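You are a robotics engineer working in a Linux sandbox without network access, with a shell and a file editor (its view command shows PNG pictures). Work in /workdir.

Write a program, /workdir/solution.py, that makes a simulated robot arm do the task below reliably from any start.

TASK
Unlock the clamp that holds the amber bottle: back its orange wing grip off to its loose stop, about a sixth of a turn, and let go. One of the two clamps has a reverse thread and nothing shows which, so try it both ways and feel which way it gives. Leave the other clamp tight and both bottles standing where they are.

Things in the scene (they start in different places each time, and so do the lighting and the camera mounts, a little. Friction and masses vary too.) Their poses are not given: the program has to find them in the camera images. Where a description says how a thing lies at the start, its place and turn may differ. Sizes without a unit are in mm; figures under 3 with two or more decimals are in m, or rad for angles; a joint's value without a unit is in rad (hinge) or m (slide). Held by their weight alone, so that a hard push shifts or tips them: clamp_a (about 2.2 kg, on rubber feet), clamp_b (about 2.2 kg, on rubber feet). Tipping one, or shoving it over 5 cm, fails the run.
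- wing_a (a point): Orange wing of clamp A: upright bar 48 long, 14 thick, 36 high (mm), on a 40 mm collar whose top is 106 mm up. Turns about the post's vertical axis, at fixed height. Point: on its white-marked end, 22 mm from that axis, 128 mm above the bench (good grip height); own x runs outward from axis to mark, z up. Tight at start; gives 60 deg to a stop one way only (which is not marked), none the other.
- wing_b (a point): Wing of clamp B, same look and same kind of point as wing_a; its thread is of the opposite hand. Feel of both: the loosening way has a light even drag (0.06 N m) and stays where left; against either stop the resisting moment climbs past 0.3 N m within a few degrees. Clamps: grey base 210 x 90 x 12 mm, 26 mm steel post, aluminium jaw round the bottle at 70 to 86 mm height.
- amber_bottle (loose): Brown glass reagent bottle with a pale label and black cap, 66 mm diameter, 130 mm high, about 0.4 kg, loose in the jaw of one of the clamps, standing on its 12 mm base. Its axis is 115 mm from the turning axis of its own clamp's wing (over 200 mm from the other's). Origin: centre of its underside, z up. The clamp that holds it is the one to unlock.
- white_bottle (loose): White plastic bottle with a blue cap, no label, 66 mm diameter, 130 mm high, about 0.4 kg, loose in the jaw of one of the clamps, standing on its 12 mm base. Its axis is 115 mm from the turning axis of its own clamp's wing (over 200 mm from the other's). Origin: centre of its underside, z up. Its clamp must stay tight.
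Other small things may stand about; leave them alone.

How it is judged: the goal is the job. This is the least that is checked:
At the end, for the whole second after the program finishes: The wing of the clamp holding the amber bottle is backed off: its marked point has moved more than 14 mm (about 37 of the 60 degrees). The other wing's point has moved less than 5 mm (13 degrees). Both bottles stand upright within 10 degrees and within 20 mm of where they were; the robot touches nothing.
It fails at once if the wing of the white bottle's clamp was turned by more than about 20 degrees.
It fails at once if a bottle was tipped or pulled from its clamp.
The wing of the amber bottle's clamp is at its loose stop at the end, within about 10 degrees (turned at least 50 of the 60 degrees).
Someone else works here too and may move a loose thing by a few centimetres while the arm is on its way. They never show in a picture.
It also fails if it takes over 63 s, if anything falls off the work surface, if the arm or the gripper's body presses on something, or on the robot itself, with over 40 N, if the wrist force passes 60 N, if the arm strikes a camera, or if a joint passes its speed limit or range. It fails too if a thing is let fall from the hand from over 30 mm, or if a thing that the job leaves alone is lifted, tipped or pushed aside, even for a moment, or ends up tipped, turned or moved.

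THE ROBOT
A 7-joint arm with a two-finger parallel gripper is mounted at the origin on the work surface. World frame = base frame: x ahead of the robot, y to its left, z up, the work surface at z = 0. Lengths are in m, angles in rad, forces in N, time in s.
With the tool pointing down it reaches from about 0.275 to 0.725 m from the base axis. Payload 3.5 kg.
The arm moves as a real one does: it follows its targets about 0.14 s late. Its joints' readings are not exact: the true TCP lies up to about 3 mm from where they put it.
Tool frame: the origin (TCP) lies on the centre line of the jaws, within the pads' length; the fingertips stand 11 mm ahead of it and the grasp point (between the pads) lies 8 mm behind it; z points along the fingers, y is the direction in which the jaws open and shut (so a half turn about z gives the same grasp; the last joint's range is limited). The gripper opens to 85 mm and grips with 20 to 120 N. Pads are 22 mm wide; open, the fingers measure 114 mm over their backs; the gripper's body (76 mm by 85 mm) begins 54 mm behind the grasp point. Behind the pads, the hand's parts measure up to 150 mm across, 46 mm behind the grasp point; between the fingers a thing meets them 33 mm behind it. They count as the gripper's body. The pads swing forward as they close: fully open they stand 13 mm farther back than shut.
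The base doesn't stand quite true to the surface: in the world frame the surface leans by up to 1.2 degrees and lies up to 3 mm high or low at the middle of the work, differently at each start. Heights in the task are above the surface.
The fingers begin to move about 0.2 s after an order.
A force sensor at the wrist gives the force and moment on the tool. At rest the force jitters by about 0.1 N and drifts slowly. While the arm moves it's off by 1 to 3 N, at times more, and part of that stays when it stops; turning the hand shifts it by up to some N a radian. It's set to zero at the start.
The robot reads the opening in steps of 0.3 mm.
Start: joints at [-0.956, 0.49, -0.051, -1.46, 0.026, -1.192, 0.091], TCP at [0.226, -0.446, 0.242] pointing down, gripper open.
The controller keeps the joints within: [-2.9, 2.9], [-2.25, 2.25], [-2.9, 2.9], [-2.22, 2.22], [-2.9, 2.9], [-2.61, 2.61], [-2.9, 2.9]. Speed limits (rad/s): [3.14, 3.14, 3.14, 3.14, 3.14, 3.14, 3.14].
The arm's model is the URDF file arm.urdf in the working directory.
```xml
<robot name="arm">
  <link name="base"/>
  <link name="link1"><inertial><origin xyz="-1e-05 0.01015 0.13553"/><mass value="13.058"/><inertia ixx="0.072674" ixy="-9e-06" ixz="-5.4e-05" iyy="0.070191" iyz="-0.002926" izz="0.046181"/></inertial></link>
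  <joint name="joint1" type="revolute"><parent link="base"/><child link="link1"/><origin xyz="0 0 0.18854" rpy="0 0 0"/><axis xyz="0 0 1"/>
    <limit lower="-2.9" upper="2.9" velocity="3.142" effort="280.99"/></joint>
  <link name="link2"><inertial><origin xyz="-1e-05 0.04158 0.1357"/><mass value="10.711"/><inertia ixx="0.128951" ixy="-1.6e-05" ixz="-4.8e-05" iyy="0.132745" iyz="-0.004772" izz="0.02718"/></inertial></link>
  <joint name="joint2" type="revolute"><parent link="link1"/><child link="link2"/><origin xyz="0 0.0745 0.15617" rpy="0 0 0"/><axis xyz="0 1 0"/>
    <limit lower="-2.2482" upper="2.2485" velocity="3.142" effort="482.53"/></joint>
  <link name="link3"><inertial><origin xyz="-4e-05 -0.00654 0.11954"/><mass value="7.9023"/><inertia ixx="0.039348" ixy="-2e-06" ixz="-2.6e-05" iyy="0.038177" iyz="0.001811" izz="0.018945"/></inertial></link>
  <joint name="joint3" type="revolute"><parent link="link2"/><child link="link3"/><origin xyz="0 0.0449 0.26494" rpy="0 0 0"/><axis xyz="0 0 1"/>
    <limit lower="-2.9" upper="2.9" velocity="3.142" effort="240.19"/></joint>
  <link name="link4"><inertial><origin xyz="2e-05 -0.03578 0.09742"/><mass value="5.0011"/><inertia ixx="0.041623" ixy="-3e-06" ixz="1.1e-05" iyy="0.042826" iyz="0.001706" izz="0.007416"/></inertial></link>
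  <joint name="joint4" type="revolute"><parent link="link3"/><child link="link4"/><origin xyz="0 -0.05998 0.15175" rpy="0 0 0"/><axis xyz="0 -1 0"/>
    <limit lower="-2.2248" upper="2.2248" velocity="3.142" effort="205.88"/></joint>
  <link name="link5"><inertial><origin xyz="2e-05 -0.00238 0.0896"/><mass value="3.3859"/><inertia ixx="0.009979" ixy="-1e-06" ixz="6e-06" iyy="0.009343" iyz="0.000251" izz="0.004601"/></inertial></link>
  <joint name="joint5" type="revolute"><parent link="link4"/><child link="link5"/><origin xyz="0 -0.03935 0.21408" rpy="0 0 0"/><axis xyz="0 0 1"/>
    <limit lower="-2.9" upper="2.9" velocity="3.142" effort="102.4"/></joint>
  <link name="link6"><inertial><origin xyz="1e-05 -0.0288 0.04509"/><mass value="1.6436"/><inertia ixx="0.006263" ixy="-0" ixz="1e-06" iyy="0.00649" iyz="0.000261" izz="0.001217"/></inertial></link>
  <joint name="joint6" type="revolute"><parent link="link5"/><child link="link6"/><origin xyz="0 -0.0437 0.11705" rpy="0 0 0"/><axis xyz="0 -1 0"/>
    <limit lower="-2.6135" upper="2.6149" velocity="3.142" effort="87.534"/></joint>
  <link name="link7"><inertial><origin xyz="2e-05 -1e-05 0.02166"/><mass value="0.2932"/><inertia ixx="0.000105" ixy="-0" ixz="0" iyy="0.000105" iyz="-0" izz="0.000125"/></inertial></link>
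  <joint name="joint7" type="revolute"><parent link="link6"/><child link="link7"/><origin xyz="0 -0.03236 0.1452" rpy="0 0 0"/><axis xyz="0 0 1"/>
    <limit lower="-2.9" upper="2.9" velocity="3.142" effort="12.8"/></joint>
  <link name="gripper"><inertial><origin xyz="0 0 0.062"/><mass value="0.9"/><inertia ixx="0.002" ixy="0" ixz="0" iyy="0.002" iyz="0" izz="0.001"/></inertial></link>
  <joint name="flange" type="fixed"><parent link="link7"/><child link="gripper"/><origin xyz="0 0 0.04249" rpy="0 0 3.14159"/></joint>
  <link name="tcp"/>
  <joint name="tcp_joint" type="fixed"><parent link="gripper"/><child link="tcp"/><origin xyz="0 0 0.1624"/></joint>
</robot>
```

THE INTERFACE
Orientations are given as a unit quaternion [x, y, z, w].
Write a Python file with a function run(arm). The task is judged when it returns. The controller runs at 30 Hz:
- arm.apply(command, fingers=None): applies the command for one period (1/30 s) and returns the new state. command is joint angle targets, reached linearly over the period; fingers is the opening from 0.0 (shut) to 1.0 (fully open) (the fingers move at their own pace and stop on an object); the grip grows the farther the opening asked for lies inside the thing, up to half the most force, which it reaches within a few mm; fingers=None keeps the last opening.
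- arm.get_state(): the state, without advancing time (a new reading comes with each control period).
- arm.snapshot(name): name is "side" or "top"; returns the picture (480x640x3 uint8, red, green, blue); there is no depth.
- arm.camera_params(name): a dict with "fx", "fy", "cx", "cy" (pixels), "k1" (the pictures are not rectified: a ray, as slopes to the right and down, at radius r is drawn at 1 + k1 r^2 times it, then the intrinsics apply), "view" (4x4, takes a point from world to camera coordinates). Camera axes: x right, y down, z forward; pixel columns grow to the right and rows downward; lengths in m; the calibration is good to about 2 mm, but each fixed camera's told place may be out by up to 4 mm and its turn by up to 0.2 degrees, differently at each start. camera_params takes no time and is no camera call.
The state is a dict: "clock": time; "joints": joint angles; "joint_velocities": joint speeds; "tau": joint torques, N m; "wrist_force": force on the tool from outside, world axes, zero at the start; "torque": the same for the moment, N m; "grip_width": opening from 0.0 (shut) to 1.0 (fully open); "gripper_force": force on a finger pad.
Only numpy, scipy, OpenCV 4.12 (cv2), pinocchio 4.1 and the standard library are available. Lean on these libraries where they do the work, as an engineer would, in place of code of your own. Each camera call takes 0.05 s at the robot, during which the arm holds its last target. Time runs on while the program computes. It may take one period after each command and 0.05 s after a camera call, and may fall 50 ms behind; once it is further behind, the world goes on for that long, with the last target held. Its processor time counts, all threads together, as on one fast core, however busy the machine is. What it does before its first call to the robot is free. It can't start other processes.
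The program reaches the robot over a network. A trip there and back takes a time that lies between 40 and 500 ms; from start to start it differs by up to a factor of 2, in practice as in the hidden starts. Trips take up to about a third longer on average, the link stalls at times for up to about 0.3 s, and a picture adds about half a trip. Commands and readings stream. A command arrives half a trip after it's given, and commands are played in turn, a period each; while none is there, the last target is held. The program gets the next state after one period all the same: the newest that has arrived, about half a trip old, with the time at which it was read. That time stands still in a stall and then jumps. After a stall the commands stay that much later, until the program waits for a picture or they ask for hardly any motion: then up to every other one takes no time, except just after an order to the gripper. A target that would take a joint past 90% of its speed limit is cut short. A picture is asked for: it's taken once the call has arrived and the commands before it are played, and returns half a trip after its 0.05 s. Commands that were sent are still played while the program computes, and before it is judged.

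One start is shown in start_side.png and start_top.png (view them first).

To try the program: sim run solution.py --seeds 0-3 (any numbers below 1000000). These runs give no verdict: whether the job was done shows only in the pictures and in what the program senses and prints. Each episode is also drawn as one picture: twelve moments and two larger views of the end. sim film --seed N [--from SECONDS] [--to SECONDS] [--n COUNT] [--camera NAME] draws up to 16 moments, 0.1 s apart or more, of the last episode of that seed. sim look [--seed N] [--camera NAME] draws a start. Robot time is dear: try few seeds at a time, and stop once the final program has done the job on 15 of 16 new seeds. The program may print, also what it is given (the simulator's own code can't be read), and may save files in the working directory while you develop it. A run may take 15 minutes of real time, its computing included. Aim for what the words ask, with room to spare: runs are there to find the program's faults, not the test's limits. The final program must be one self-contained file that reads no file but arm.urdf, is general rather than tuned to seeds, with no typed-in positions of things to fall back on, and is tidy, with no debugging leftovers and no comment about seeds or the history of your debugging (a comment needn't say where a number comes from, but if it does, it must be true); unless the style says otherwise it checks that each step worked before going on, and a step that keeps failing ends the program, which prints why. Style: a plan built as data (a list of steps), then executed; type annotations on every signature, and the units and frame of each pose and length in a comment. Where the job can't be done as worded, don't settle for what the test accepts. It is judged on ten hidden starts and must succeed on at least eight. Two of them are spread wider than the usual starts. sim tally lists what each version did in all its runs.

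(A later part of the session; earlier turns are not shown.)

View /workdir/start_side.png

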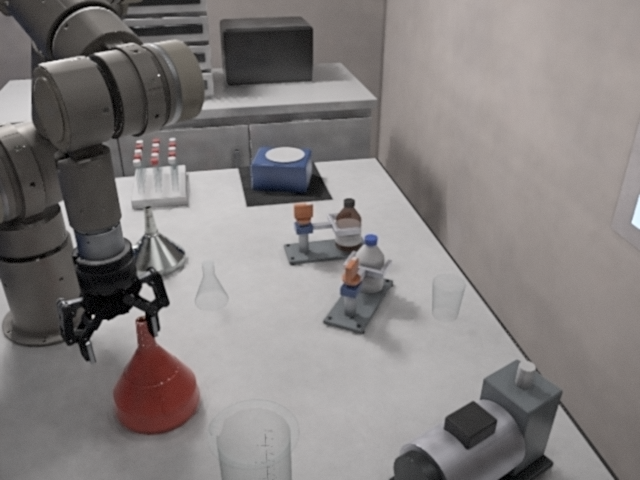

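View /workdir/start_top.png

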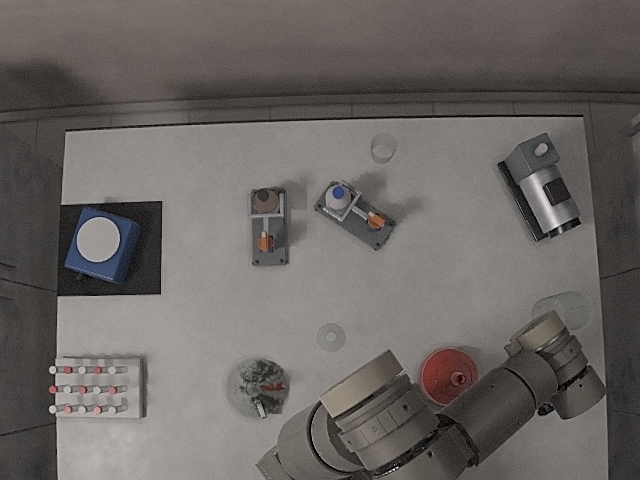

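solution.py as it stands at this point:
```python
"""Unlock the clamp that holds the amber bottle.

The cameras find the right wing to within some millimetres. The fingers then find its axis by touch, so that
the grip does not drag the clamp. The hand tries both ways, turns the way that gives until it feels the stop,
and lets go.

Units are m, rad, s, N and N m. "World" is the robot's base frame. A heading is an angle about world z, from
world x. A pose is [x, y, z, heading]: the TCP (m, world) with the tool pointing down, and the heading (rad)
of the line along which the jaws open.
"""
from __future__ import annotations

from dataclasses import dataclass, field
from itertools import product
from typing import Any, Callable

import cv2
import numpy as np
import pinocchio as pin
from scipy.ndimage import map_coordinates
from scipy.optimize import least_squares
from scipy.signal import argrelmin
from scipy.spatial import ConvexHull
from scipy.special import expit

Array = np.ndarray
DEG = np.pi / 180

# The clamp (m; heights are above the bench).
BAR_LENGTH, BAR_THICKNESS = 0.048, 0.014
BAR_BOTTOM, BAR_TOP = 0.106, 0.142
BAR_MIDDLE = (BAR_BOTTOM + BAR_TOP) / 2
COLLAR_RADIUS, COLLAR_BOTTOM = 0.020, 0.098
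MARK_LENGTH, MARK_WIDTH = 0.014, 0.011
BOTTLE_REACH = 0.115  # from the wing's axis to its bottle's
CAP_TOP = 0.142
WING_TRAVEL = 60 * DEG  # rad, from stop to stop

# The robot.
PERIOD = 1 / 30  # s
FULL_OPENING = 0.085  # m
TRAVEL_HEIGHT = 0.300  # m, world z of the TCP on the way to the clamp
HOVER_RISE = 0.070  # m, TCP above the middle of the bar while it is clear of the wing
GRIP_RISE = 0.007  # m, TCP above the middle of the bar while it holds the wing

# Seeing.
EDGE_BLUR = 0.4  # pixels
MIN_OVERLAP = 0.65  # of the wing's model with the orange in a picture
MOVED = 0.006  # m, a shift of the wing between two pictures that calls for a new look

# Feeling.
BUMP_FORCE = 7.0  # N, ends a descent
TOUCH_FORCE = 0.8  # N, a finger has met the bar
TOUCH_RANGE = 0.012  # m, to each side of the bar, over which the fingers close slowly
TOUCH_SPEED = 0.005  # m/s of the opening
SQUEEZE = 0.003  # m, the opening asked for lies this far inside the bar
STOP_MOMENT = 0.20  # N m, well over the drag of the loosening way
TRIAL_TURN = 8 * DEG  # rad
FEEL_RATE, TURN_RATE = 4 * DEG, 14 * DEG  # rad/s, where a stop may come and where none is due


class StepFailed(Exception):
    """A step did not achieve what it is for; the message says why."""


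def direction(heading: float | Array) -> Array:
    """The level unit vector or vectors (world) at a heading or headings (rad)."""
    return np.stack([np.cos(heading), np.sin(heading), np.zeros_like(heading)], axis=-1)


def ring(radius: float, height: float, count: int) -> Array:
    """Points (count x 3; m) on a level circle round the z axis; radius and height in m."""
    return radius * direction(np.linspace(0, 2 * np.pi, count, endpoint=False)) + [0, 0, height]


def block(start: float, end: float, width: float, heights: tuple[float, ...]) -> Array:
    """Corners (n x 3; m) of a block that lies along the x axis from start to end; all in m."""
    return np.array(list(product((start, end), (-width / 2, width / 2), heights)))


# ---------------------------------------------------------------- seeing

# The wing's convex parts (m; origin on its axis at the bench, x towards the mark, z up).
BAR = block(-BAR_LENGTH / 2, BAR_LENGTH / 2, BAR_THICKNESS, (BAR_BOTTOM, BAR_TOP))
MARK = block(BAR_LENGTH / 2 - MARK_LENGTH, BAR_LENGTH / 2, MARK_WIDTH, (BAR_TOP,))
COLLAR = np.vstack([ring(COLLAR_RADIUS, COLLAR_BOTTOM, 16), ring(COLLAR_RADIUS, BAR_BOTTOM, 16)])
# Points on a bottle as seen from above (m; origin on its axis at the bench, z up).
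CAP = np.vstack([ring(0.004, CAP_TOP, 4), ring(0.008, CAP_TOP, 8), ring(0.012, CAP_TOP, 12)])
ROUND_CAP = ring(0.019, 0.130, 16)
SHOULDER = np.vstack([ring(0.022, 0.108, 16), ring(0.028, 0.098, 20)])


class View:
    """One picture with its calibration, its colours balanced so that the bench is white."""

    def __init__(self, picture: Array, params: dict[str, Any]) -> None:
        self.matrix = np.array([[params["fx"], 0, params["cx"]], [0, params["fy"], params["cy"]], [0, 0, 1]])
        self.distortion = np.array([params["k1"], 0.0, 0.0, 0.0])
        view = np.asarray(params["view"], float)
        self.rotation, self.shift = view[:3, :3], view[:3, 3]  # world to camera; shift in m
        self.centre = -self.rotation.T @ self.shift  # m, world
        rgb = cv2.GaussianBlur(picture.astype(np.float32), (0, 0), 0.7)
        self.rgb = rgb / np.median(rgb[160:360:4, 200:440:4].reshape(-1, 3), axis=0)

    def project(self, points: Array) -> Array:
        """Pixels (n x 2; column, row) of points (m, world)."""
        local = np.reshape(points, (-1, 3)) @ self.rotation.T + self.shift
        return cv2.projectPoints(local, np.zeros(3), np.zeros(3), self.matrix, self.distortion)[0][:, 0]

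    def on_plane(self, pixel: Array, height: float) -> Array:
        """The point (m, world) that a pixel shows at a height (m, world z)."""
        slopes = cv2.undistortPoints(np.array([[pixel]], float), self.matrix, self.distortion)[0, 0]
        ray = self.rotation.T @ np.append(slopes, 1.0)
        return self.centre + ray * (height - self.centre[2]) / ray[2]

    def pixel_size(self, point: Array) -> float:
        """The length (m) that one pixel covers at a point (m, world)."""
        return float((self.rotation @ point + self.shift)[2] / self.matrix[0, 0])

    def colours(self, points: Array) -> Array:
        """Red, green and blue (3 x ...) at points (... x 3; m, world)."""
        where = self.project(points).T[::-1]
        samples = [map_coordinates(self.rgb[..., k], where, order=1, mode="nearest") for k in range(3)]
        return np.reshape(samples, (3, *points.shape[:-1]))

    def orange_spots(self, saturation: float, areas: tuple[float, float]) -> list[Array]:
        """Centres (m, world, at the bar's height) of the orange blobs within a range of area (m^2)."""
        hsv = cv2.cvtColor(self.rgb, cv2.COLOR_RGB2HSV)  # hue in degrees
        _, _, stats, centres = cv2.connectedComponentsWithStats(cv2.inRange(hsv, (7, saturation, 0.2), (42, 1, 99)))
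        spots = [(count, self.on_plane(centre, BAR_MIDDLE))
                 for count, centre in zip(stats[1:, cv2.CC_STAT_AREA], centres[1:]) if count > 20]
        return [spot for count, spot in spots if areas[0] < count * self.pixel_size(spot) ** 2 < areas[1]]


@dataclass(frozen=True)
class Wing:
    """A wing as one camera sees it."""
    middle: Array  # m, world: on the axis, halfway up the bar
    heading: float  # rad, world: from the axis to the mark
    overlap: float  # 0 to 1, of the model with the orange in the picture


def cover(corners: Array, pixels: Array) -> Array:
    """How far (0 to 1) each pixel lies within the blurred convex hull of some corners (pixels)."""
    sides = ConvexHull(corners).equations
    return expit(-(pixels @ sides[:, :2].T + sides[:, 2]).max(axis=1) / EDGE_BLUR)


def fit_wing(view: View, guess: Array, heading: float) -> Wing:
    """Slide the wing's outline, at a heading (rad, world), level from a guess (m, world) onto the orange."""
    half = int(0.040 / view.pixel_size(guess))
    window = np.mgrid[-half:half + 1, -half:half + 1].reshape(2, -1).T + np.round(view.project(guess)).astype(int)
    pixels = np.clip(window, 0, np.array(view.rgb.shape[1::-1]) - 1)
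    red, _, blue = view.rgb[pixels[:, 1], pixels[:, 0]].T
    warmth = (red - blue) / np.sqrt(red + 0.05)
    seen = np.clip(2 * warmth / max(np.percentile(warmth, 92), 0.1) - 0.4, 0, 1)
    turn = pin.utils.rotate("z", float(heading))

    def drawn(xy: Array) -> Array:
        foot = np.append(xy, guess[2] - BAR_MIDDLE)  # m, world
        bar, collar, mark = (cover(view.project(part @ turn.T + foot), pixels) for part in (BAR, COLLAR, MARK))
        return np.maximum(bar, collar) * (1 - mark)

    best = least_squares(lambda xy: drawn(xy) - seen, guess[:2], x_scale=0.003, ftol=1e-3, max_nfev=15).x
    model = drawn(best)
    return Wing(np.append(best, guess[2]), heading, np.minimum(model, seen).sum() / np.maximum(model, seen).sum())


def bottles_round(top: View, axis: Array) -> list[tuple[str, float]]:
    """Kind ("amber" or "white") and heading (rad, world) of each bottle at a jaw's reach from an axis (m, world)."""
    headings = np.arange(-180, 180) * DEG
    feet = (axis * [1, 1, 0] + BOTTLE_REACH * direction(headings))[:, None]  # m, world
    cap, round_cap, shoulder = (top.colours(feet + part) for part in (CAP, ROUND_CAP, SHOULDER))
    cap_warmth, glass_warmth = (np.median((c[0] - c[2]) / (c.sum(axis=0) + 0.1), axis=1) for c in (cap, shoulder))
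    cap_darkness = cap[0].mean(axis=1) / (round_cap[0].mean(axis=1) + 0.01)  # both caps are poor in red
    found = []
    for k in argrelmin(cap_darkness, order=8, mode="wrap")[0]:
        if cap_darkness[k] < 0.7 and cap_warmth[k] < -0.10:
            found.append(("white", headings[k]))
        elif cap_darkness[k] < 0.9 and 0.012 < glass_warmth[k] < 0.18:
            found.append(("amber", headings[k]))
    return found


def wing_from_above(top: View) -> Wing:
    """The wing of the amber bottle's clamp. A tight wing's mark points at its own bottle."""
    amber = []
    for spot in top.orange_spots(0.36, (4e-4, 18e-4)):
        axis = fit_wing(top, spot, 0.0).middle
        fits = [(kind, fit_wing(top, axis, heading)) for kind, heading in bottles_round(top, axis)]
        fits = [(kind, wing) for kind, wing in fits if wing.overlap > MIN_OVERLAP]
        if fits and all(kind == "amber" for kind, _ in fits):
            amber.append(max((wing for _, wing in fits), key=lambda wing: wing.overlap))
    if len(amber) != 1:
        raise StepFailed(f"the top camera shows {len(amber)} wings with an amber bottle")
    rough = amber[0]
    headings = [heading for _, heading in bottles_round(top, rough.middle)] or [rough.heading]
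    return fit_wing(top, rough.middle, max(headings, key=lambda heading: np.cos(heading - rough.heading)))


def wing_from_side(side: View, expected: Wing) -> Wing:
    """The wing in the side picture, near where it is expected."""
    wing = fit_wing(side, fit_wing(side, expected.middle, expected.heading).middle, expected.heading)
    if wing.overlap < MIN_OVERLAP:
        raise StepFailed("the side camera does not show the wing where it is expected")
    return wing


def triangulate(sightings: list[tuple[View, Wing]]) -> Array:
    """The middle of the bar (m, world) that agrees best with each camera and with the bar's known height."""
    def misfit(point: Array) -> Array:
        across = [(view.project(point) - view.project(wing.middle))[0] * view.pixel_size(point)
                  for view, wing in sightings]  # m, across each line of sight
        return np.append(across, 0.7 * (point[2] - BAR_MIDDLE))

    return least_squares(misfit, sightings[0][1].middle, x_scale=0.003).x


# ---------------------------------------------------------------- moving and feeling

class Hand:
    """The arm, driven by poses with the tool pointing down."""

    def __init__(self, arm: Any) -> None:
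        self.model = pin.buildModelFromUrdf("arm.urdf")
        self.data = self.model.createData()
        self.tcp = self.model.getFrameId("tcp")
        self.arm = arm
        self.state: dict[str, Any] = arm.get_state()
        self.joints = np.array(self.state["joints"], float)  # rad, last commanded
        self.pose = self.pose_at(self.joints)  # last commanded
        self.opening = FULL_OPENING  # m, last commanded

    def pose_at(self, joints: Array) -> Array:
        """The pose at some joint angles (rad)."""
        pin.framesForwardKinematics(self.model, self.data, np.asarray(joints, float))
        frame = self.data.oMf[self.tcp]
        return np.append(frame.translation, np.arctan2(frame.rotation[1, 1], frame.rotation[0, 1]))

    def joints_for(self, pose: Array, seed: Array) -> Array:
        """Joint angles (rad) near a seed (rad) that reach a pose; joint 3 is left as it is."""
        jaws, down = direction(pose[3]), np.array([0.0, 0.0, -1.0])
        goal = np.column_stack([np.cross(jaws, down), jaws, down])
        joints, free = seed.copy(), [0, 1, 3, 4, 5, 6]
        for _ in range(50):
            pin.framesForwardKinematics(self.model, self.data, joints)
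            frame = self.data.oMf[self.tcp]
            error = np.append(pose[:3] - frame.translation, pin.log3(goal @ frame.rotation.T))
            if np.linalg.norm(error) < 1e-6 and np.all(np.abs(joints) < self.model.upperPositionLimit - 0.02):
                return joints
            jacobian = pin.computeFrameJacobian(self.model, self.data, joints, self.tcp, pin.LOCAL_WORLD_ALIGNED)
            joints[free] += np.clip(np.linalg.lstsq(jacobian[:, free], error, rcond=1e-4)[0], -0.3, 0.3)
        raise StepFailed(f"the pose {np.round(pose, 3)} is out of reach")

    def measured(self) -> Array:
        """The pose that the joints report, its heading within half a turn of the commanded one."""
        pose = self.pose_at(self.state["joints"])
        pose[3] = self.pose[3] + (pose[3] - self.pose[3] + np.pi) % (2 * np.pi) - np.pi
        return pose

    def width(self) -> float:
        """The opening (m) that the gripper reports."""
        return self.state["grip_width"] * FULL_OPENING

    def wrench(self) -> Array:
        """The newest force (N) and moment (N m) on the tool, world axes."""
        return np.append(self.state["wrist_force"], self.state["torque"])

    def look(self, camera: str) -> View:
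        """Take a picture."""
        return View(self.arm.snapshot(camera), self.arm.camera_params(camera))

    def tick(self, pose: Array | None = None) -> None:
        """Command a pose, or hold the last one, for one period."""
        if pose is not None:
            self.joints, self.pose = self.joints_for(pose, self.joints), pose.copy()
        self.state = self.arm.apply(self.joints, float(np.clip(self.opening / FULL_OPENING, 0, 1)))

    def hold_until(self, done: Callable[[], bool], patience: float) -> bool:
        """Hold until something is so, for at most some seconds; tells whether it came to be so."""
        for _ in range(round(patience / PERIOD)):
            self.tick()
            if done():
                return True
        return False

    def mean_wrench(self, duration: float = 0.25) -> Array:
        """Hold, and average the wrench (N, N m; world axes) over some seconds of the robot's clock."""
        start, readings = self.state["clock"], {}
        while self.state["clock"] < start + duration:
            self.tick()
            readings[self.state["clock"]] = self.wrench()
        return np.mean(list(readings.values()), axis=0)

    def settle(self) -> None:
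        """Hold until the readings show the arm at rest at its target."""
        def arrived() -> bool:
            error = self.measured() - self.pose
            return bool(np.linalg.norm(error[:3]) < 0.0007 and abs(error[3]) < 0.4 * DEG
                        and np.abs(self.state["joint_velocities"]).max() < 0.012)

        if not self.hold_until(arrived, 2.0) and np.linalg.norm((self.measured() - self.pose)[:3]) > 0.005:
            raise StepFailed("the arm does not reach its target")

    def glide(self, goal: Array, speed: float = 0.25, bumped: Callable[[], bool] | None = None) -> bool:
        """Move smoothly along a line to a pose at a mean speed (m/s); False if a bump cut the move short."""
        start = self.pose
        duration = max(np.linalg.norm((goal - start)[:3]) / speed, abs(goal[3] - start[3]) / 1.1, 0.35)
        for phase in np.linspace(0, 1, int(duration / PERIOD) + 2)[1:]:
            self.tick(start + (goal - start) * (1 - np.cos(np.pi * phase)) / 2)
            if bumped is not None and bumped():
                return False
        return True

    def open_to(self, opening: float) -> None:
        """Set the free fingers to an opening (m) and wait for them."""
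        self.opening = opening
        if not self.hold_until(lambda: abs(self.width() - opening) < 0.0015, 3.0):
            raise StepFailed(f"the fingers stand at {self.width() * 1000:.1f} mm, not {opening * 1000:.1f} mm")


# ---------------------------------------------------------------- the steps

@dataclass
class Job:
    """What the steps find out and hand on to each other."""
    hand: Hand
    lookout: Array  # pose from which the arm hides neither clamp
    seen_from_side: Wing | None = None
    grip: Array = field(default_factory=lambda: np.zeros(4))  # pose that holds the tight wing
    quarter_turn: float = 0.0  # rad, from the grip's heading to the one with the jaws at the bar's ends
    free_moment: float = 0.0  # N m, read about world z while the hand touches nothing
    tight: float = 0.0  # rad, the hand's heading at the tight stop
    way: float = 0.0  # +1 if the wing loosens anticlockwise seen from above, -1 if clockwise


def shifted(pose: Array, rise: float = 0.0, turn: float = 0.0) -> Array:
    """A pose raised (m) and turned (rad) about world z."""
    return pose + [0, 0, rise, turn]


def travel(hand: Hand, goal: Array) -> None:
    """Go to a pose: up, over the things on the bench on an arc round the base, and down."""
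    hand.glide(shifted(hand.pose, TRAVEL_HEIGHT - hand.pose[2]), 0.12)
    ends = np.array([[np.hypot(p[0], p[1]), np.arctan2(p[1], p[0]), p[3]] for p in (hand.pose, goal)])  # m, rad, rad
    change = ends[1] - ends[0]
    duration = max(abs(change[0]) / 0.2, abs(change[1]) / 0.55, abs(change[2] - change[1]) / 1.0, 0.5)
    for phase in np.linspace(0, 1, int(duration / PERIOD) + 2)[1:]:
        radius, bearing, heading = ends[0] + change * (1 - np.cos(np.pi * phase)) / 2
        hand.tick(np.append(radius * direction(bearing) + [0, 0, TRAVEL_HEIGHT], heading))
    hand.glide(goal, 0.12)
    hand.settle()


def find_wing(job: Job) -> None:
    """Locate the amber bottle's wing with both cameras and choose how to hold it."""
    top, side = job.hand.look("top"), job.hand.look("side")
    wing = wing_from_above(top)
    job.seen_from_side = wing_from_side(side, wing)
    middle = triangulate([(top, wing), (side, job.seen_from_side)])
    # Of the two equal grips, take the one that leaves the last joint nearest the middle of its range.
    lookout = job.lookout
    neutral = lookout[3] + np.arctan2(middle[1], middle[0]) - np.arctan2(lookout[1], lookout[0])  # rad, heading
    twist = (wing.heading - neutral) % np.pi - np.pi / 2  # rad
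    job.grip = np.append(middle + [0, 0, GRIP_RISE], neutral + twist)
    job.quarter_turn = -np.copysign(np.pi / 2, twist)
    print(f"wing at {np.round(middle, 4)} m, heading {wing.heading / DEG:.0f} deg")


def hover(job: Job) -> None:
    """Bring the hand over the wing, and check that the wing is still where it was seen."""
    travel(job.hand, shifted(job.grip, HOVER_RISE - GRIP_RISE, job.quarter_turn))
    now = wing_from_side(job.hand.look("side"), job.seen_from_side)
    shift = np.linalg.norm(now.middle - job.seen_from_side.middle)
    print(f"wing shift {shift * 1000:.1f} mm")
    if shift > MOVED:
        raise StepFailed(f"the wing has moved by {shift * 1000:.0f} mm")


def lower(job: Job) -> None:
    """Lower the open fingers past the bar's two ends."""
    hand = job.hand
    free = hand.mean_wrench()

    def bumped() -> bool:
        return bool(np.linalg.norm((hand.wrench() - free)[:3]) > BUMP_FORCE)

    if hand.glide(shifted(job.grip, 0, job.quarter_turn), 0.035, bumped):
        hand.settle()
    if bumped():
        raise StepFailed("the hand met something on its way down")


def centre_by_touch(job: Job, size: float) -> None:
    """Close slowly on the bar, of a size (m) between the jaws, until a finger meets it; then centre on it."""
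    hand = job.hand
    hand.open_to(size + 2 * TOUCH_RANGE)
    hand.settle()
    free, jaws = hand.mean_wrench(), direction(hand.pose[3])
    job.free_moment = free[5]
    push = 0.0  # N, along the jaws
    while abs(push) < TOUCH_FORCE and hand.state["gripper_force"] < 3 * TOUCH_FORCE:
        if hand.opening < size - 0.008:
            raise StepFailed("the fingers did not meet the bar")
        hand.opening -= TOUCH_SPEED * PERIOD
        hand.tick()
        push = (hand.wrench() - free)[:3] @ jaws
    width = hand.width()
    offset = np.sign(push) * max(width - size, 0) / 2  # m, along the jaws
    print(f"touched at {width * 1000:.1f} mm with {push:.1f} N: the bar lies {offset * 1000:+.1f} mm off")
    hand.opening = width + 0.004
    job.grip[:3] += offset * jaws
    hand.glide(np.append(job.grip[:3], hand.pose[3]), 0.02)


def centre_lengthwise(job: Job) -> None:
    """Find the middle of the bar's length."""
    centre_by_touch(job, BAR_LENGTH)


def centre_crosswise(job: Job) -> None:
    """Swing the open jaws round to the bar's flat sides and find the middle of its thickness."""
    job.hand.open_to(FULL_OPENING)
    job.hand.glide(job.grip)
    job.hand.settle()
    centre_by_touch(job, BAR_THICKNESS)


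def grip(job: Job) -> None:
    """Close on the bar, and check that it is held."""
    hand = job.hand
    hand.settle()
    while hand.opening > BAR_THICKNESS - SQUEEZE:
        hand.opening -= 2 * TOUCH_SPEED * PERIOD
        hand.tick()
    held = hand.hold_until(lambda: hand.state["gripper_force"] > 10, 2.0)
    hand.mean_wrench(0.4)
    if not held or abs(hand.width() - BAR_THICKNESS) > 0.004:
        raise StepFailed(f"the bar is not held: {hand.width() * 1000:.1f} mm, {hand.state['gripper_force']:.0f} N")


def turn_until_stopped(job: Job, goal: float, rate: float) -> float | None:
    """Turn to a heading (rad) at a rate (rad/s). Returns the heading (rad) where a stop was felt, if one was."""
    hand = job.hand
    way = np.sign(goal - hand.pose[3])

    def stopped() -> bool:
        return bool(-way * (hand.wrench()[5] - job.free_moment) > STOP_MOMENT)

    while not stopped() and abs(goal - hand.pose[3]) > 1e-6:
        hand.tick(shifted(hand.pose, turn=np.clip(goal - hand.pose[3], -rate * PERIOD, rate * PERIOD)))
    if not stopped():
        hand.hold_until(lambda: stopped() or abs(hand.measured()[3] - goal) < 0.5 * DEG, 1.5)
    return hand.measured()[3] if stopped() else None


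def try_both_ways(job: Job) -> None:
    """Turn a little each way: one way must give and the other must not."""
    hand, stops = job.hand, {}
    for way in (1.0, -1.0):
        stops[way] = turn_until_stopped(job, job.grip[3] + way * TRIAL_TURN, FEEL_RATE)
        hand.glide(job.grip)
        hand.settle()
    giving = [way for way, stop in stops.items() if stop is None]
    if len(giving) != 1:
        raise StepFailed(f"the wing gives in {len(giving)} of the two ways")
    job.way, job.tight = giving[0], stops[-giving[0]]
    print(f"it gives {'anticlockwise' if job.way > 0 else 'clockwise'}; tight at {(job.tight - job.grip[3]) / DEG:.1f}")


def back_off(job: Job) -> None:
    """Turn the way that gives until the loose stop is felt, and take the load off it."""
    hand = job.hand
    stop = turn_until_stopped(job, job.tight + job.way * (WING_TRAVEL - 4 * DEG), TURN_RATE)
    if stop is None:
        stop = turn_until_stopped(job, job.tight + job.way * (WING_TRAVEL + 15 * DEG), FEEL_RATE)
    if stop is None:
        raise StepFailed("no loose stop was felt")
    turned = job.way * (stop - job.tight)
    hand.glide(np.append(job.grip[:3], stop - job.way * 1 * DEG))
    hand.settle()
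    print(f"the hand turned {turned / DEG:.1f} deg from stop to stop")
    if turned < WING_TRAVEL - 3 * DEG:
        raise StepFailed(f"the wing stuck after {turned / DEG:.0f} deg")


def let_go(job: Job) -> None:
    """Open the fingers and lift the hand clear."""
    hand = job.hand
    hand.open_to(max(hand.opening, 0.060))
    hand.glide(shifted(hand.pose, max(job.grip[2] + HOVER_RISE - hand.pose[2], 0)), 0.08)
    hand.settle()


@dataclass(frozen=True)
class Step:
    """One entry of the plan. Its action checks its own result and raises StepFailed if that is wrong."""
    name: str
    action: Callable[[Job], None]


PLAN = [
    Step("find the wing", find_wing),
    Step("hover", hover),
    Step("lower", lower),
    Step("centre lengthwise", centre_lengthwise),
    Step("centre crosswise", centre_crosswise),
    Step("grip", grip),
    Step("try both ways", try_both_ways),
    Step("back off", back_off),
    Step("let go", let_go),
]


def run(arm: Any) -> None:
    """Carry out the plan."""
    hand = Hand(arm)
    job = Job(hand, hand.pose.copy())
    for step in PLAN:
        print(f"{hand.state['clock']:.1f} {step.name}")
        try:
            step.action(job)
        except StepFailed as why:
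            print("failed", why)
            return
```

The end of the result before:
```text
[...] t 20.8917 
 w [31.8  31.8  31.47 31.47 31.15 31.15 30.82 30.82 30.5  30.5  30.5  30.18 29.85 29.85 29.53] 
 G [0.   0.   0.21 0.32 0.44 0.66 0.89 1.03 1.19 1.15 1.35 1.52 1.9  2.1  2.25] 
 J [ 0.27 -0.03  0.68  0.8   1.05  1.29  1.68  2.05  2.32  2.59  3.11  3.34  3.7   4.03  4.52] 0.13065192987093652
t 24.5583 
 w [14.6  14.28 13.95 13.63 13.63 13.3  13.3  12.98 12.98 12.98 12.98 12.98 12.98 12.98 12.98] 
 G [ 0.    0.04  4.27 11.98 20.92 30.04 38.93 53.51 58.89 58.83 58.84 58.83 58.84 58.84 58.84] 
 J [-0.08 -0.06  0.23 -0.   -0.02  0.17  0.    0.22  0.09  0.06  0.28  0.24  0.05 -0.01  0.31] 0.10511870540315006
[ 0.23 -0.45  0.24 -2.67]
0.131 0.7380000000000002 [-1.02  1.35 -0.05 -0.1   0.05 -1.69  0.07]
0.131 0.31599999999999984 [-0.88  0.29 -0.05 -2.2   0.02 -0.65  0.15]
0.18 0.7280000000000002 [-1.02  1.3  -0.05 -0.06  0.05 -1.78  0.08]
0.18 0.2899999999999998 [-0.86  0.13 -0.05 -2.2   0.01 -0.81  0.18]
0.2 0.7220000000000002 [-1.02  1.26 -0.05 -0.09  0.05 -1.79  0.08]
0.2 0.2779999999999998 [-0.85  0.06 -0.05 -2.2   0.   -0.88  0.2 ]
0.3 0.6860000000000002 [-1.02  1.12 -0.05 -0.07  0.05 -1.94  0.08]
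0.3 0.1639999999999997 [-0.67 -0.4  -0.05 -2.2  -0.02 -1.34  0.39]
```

```bash
cd /workdir; python - <<'E'
s=open('solution.py').read()
def rep(a,b):
    global s
    assert s.count(a)==1,a
    s=s.replace(a,b)
i=s.index("# The robot.");j=s.index("class StepFailed")
s=s[:i]+'''# Moving.
PERIOD = 1 / 30  # s
FULL_OPENING = 0.085  # m
TRAVEL_HEIGHT = 0.300  # m, world z of the TCP on the way to the clamp
TRAVEL_RADIUS = 0.600  # m, farthest the TCP goes from the base axis at that height
GRIP_RISE = 0.007  # m, of the TCP over the middle of the bar while it holds the wing
HOVER_RISE = 0.050  # m, of the TCP over the grip while it is clear of the wing
LAST_RETRY = 55.0  # s, no step is tried again after this time

# Seeing.
EDGE_BLUR = 0.4  # pixels
TOP_OVERLAP, SIDE_OVERLAP = 0.65, 0.55  # least overlap of the wing's model with the orange in a picture
MOVED = 0.006  # m, a shift of the wing between two pictures that is more than their noise

# Feeling.
BUMP_FORCE = 7.0  # N, ends a descent
TOUCH_FORCE = 0.8  # N, a finger has met the bar
TOUCH_STIFFNESS = 4500.0  # N/m, of a finger against the bar
TOUCH_RANGE, NEAR_RANGE = 0.015, 0.009  # m, off centre that the bar can lie and is likely to lie
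TOUCH_SPEED = 0.005  # m/s of the opening
SQUEEZE = 0.003  # m, the opening asked for lies this far inside the bar
STOP_MOMENT = 0.16  # N m, well over the drag of the loosening way
TRIAL_TURN = 5 * DEG  # rad
FEEL_RATE, TURN_RATE = 2.5 * DEG, 15 * DEG  # rad/s, where a stop may come and where none is due
YIELD_FORCE = 1.5  # N, the turning hand gives way to any force beyond this
YIELD_RATE = 1e-4  # m/s per N


'''+s[j:]
rep("wing.overlap > MIN_OVERLAP","wing.overlap > TOP_OVERLAP")
rep("wing.overlap < MIN_OVERLAP","wing.overlap < SIDE_OVERLAP")
rep("def glide(self, goal: Array, speed: float = 0.25, bumped","def glide(self, goal: Array, speed: float = 0.15, bumped")
i=s.index("@dataclass\nclass Job")
s=s[:i]+'''@dataclass
class Job:
    """What the steps find out and hand on to each other."""
    hand: Hand
    lookout: Array  # pose from which the arm hides neither clamp
    seen_from_side: Wing | None = None
    grip: Array = field(default_factory=lambda: np.zeros(4))  # pose that holds the tight wing
    quarter_turn: float = 0.0  # rad, from the grip's heading to the one with the jaws at the bar's ends
    unloaded: Array = field(default_factory=lambda: np.zeros(6))  # N, N m, world axes: wrench while touching nothing
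    trial: float = 0.0  # rad, how far each way has been tried
    tight: float = 0.0  # rad, the hand's heading at the tight stop
    way: float = 0.0  # +1 if the wing loosens anticlockwise seen from above, -1 if clockwise


def shifted(pose: Array, rise: float = 0.0, turn: float = 0.0) -> Array:
    """A pose raised (m) and turned (rad) about world z."""
    return pose + [0, 0, rise, turn]


def bearing(point: Array) -> float:
    """The heading (rad) from the base to a point or pose (m, world)."""
    return float(np.arctan2(point[1], point[0]))


def overhead(radius: float, angle: float, heading: float) -> Array:
    """The pose at travelling height, at a radius (m) and bearing (rad) from the base, with a heading (rad)."""
    return np.append(radius * direction(angle) + [0, 0, TRAVEL_HEIGHT], heading)


def travel(hand: Hand, goal: Array) -> None:
    """Go to a pose: up, over the things on the bench on an arc round the base, and down."""
    start, end = (np.array([min(np.hypot(*p[:2]), TRAVEL_RADIUS), bearing(p), p[3]]) for p in (hand.pose, goal))
    change = end - start  # m, rad, rad
    duration = max(abs(change[0]) / 0.2, abs(change[1]) / 0.6, abs(change[2] - change[1]) / 1.1, 0.5)
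    hand.glide(overhead(*start))
    for share in ease(duration):
        hand.tick(overhead(*(start + share * change)))
    hand.glide(goal)
    hand.settle()


def find_wing(job: Job) -> None:
    """Locate the amber bottle's wing with both cameras and choose how to hold it."""
    top, side = job.hand.look("top"), job.hand.look("side")
    wing = wing_from_above(top)
    job.seen_from_side = wing_from_side(side, wing)
    middle = triangulate([(top, wing), (side, job.seen_from_side)])
    # Of the two equal grips, take the one that leaves the last joint nearest the middle of its range.
    neutral = job.lookout[3] + bearing(middle) - bearing(job.lookout)  # rad, heading
    twist = (wing.heading - neutral) % np.pi - np.pi / 2  # rad
    job.grip = np.append(middle + [0, 0, GRIP_RISE], neutral + twist)
    job.quarter_turn = -np.copysign(np.pi / 2, twist)
    print(f"  the wing is at {np.round(middle, 3)} m, heading {wing.heading / DEG:.0f} deg")


def wing_shift(job: Job, turn: float) -> float:
    """How far (m) the wing, turned (rad) since then, lies from where the side camera first saw it."""
    before = job.seen_from_side
    now = wing_from_side(job.hand.look("side"), replace(before, heading=before.heading + turn))
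    return float(np.linalg.norm(now.middle - before.middle))


def hover(job: Job) -> None:
    """Bring the hand over the wing, and check that the wing is still where it was seen."""
    travel(job.hand, shifted(job.grip, HOVER_RISE, job.quarter_turn))
    shift = wing_shift(job, 0.0)
    if shift > MOVED:
        raise StepFailed(f"the wing has moved by {shift * 1000:.0f} mm")


def lower(job: Job) -> None:
    """Lower the open fingers past the bar's two ends."""
    hand = job.hand
    unloaded = hand.mean_wrench()

    def bumped() -> bool:
        return bool(np.linalg.norm((hand.wrench() - unloaded)[:3]) > BUMP_FORCE)

    if hand.glide(shifted(job.grip, turn=job.quarter_turn), 0.03, bumped):
        hand.hold_until(lambda: bumped() or hand.arrived(), 2.0)
    if bumped():
        raise StepFailed("the hand met something on its way down")


def centre_by_touch(job: Job, size: float) -> None:
    """Close slowly on the bar, of a size (m) between the jaws, until a finger meets it; then centre on it."""
    hand = job.hand
    hand.open_to(size + 2 * TOUCH_RANGE)
    hand.settle()
    job.unloaded, jaws = hand.mean_wrench(), direction(hand.pose[3])
    push = 0.0  # N, along the jaws; it stays small if both fingers meet the bar at once
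    while abs(push) < TOUCH_FORCE and hand.state["gripper_force"] < 2 * TOUCH_FORCE:
        if hand.opening < size - 0.008:
            raise StepFailed("the fingers did not meet the bar")
        hand.opening -= TOUCH_SPEED * PERIOD * (2 if hand.opening > size + 2 * NEAR_RANGE else 1)
        hand.tick()
        push = (hand.wrench() - job.unloaded)[:3] @ jaws
    width = hand.width()
    if abs(push) < TOUCH_FORCE and width > size + 0.005:
        raise StepFailed(f"the fingers met something {width * 1000:.0f} mm wide")
    offset = np.sign(push) * max(width - size, 0) / 2 + push / TOUCH_STIFFNESS  # m, along the jaws
    print(f"  the bar lies {offset * 1000:+.1f} mm off centre")
    hand.opening = max(width, size + 0.004)
    job.grip[:3] += offset * jaws
    hand.glide(np.append(job.grip[:3], hand.pose[3]), 0.02)


def centre_lengthwise(job: Job) -> None:
    """Find the middle of the bar's length."""
    centre_by_touch(job, BAR_LENGTH)


def centre_crosswise(job: Job) -> None:
    """Swing the open jaws round to the bar's flat sides and find the middle of its thickness."""
    job.hand.open_to(FULL_OPENING)
    job.hand.glide(job.grip)
    job.hand.settle()
    centre_by_touch(job, BAR_THICKNESS)


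def check_held(hand: Hand) -> None:
    """Fail unless the pads lie flat on the bar and press on it."""
    if hand.state["gripper_force"] < 20 or abs(hand.width() - BAR_THICKNESS) > 0.003:
        raise StepFailed(f"the bar is not held: {hand.width() * 1000:.1f} mm, {hand.state['gripper_force']:.0f} N")


def take_hold(job: Job) -> None:
    """Close on the bar."""
    hand = job.hand
    hand.settle()
    hand.opening = BAR_THICKNESS + 0.004
    while hand.opening > BAR_THICKNESS - SQUEEZE:
        hand.opening -= 2 * TOUCH_SPEED * PERIOD
        hand.tick()
    hand.hold_until(lambda: hand.state["gripper_force"] > 40, 2.0)
    check_held(hand)


def turn_until_stopped(job: Job, goal: float, rate: float) -> float | None:
    """Turn to a heading (rad) at a rate (rad/s), yielding to side loads so as not to rock the clamp.

    Returns the heading (rad) at which a stop was felt, or None if there was none.
    """
    hand = job.hand
    way = np.sign(goal - hand.pose[3])

    def stopped() -> bool:
        return bool(-way * (hand.wrench() - job.unloaded)[5] > STOP_MOMENT)

    while not stopped() and abs(goal - hand.pose[3]) > 1e-6:
        load = np.clip((hand.wrench() - job.unloaded)[:3], -10, 10)  # N, world
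        give = YIELD_RATE * PERIOD * (load - np.clip(load, -YIELD_FORCE, YIELD_FORCE))  # m, world
        hand.tick(hand.pose + np.append(give, np.clip(goal - hand.pose[3], -rate * PERIOD, rate * PERIOD)))
    if not stopped():
        hand.hold_until(lambda: stopped() or abs(hand.measured()[3] - goal) < 0.4 * DEG, 1.5)
    return hand.measured()[3] if stopped() else None


def try_both_ways(job: Job) -> None:
    """Turn a little each way, farther at each try: one way must give and the other must not."""
    hand, stops = job.hand, {}
    job.trial += TRIAL_TURN
    for way in (1.0, -1.0):
        hand.glide(np.append(hand.pose[:3], job.grip[3]))
        stops[way] = turn_until_stopped(job, job.grip[3] + way * job.trial, FEEL_RATE)
    giving = [way for way, stop in stops.items() if stop is None]
    if len(giving) != 1:
        raise StepFailed(f"the wing gives in {len(giving)} of the two ways")
    job.way, job.tight = giving[0], stops[-giving[0]]
    print(f"  it gives {'anticlockwise' if job.way > 0 else 'clockwise'}")


def back_off(job: Job) -> None:
    """Turn the way that gives until the loose stop is felt, and take the load off it."""
    hand = job.hand
    stop = turn_until_stopped(job, job.tight + job.way * (WING_TRAVEL - 3 * DEG), TURN_RATE)
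    if stop is None:
        stop = turn_until_stopped(job, job.tight + job.way * (WING_TRAVEL + 10 * DEG), FEEL_RATE)
    if stop is None:
        raise StepFailed("no loose stop was felt")
    hand.glide(np.append(hand.pose[:3], stop - job.way * 0.5 * DEG))
    hand.settle()
    check_held(hand)
    turned = job.way * (stop - job.tight)  # rad
    if turned < WING_TRAVEL - 4 * DEG:
        raise StepFailed(f"the wing stuck after {turned / DEG:.0f} deg")
    print(f"  {turned / DEG:.1f} deg from stop to stop")


def let_go(job: Job) -> None:
    """Open the fingers and lift the hand clear of the wing."""
    hand = job.hand
    hand.open_to(FULL_OPENING)
    hand.glide(shifted(hand.pose, max(job.grip[2] + HOVER_RISE - hand.pose[2], 0)), 0.07)
    hand.settle()


def confirm(job: Job) -> None:
    """Check in the side picture that the turned wing stands where it stood."""
    shift = wing_shift(job, job.way * WING_TRAVEL)
    if shift > 2 * MOVED:
        raise StepFailed(f"the clamp seems to have shifted by {shift * 1000:.0f} mm")


def withdraw(job: Job) -> None:
    """Get clear of the wing and go back to where the cameras see both clamps."""
    hand = job.hand
    hand.opening = FULL_OPENING
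    hand.glide(np.append(hand.measured()[:3], hand.pose[3]))
    let_go(job)
    travel(hand, job.lookout)


def step_aside(job: Job) -> None:
    """Swing the arm a little farther out of the cameras' way."""
    old = job.lookout
    job.lookout = overhead(np.hypot(*old[:2]), bearing(old) - 0.2, old[3] - 0.2)
    travel(job.hand, job.lookout)


# ---------------------------------------------------------------- the plan

@dataclass(frozen=True)
class Step:
    """One entry of the plan. Its action checks its own result and raises StepFailed if that is wrong."""
    name: str
    action: Callable[[Job], None]
    recover: Callable[[Job], None] | None = None  # done after a failure
    resume: str | None = None  # the step to go on from after a failure; None for this one
    tries: int = 2


PLAN = [
    Step("find the wing", find_wing, recover=step_aside, tries=3),
    Step("hover", hover, recover=withdraw, resume="find the wing", tries=3),
    Step("lower", lower, recover=withdraw, resume="find the wing"),
    Step("centre lengthwise", centre_lengthwise, recover=withdraw, resume="find the wing"),
    Step("centre crosswise", centre_crosswise),
    Step("take hold", take_hold, resume="centre crosswise"),
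    Step("try both ways", try_both_ways, tries=3),
    Step("back off", back_off),
    Step("let go", let_go),
    Step("confirm", confirm),
]


def execute(plan: list[Step], job: Job) -> None:
    """Do the steps in turn, retrying as each says; raises StepFailed for one that keeps failing."""
    names = [step.name for step in plan]
    failures: Counter[str] = Counter()
    index = 0
    while index < len(plan):
        step = plan[index]
        print(f"{job.hand.state['clock']:4.1f} s: {step.name}")
        try:
            step.action(job)
            index += 1
        except StepFailed as why:
            failures[step.name] += 1
            if failures[step.name] >= step.tries or job.hand.state["clock"] > LAST_RETRY:
                raise StepFailed(f"{step.name}: {why}") from why
            print(f"  {why}; trying again")
            if step.recover is not None:
                step.recover(job)
            index = names.index(step.resume or step.name)


def run(arm: Any) -> None:
    """Carry out the plan; if it cannot be done, say why and get clear of the clamp."""
    hand = Hand(arm)
    job = Job(hand, hand.pose.copy())
    try:
        execute(PLAN, job)
        print("Done: the wing of the amber bottle's clamp is at its loose stop.")
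    except StepFailed as why:
        print(f"Giving up: {why}")
        with suppress(StepFailed):
            let_go(job)
'''
rep("from dataclasses import dataclass, field\n","from collections import Counter\nfrom contextlib import suppress\nfrom dataclasses import dataclass, field, replace\n")
rep('''    def settle(self) -> None:
        """Hold until the readings show the arm at rest at its target."""
        def arrived() -> bool:
            error = self.measured() - self.pose
            return bool(np.linalg.norm(error[:3]) < 0.0007 and abs(error[3]) < 0.4 * DEG
                        and np.abs(self.state["joint_velocities"]).max() < 0.012)

        if not self.hold_until(arrived, 2.0)''','''    def arrived(self) -> bool:
        """Whether the readings show the arm at rest at its target."""
        error = self.measured() - self.pose  # m, rad
        return bool(np.linalg.norm(error[:3]) < 0.0007 and abs(error[3]) < 0.4 * DEG
                    and np.abs(self.state["joint_velocities"]).max() < 0.012)

    def settle(self) -> None:
        """Hold until the arm has arrived."""
        if not self.hold_until(self.arrived, 2.0)''')
rep('''        for phase in np.linspace(0, 1, int(duration / PERIOD) + 2)[1:]:
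            self.tick(start + (goal - start) * (1 - np.cos(np.pi * phase)) / 2)''','''        for share in ease(duration):
            self.tick(start + share * (goal - start))''')
rep('''class Hand:''','''def ease(duration: float) -> Array:
    """The share of a smooth move, of some seconds, that is done after each period."""
    return (1 - np.cos(np.linspace(0, np.pi, int(duration / PERIOD) + 2)[1:])) / 2


class Hand:''')
open('solution.py','w').write(s)
E
# development wrapper: log, and afterwards measure the scene from the lookout
python - <<'E'
s=open('/workdir/wrap.txt').read()
s=s.replace("    try: _run(W())\n","""    try:
        h=Hand(W());job=Job(h,h.pose.copy())
        execute(PLAN,job)
        travel(h,job.lookout);h.look('top');h.look('side')
""")
open('/workdir/wrap.txt','w').write(s)
E
mkdir -p old; mv data/r* old; cat solution.py wrap.txt > dev.py; sim run dev.py --seeds 2-5
```

```text
seed 2: ran (40.09 s, 0.12 s of it while the program computed)
  peaks (forces smoothed over 0.04 s; joint_speed as a share of its limit): {'wrist_N': 18.36, 'joint_speed': 0.54}
  printed:
     0.0 s: find the wing
      the wing is at [ 0.394 -0.244  0.123] m, heading -51 deg
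     0.0 s: hover
     3.8 s: lower
     6.2 s: centre lengthwise
      the bar lies -3.5 mm off centre
    11.3 s: centre crosswise
      the bar lies +2.6 mm off centre
    19.8 s: take hold
    21.3 s: try both ways
      it gives anticlockwise
    24.8 s: back off
      61.0 deg from stop to stop
    32.4 s: let go
    34.6 s: confirm
    data/r1799217893392802642.pkl
seed 3: ran (38.8 s, 0.12 s of it while the program computed)
  peaks (forces smoothed over 0.04 s; joint_speed as a share of its limit): {'wrist_N': 16.95, 'joint_speed': 0.54}
  printed:
     0.0 s: find the wing
      the wing is at [ 0.511 -0.099  0.121] m, heading 2 deg
     0.0 s: hover
     4.0 s: lower
     6.3 s: centre lengthwise
      the bar lies +0.5 mm off centre
    12.5 s: centre crosswise
      the bar lies -5.4 mm off centre
    19.6 s: take hold
    20.9 s: try both ways
      it gives clockwise
    24.4 s: back off
      60.8 deg from stop to stop
    31.0 s: let go
    33.0 s: confirm
    data/r1799217890084198854.pkl
seed 4: ran (41.14 s, 0.09 s of it while the program computed)
  peaks (forces smoothed over 0.04 s; joint_speed as a share of its limit): {'wrist_N': 8.25, 'joint_speed': 0.54}
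  printed:
     0.0 s: find the wing
      the wing is at [ 0.49  -0.265  0.128] m, heading -24 deg
     0.0 s: hover
     4.0 s: lower
     6.5 s: centre lengthwise
      the bar lies -3.1 mm off centre
    11.9 s: centre crosswise
      the bar lies -4.0 mm off centre
    19.8 s: take hold
    21.2 s: try both ways
      it gives anticlockwise
    24.8 s: back off
      60.7 deg from stop to stop
    33.4 s: let go
    35.5 s: confirm
    data/r1799217896661687738.pkl
seed 5: ran (42.76 s, 0.15 s of it while the program computed)
  peaks (forces smoothed over 0.04 s; joint_speed as a share of its limit): {'wrist_N': 7.73, 'joint_speed': 0.54}
  printed:
     0.0 s: find the wing
      the wing is at [ 0.473 -0.207  0.123] m, heading -28 deg
     0.0 s: hover
     4.5 s: lower
     7.1 s: centre lengthwise
      the bar lies +1.4 mm off centre
    13.2 s: centre crosswise
      the bar lies -1.2 mm off centre
    22.5 s: take hold
    23.6 s: try both ways
      it gives clockwise
    27.6 s: back off
      60.8 deg from stop to stop
    34.2 s: let go
    36.5 s: confirm
    data/r1799217898737136271.pkl
seed 2 drawn, picture: /workdir/pics/film_18_2.png
seed 3 drawn, picture: /workdir/pics/film_18_3.png
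seed 4 drawn, picture: /workdir/pics/film_18_4.png
seed 5 drawn, picture: /workdir/pics/film_18_5.png
4 run
```

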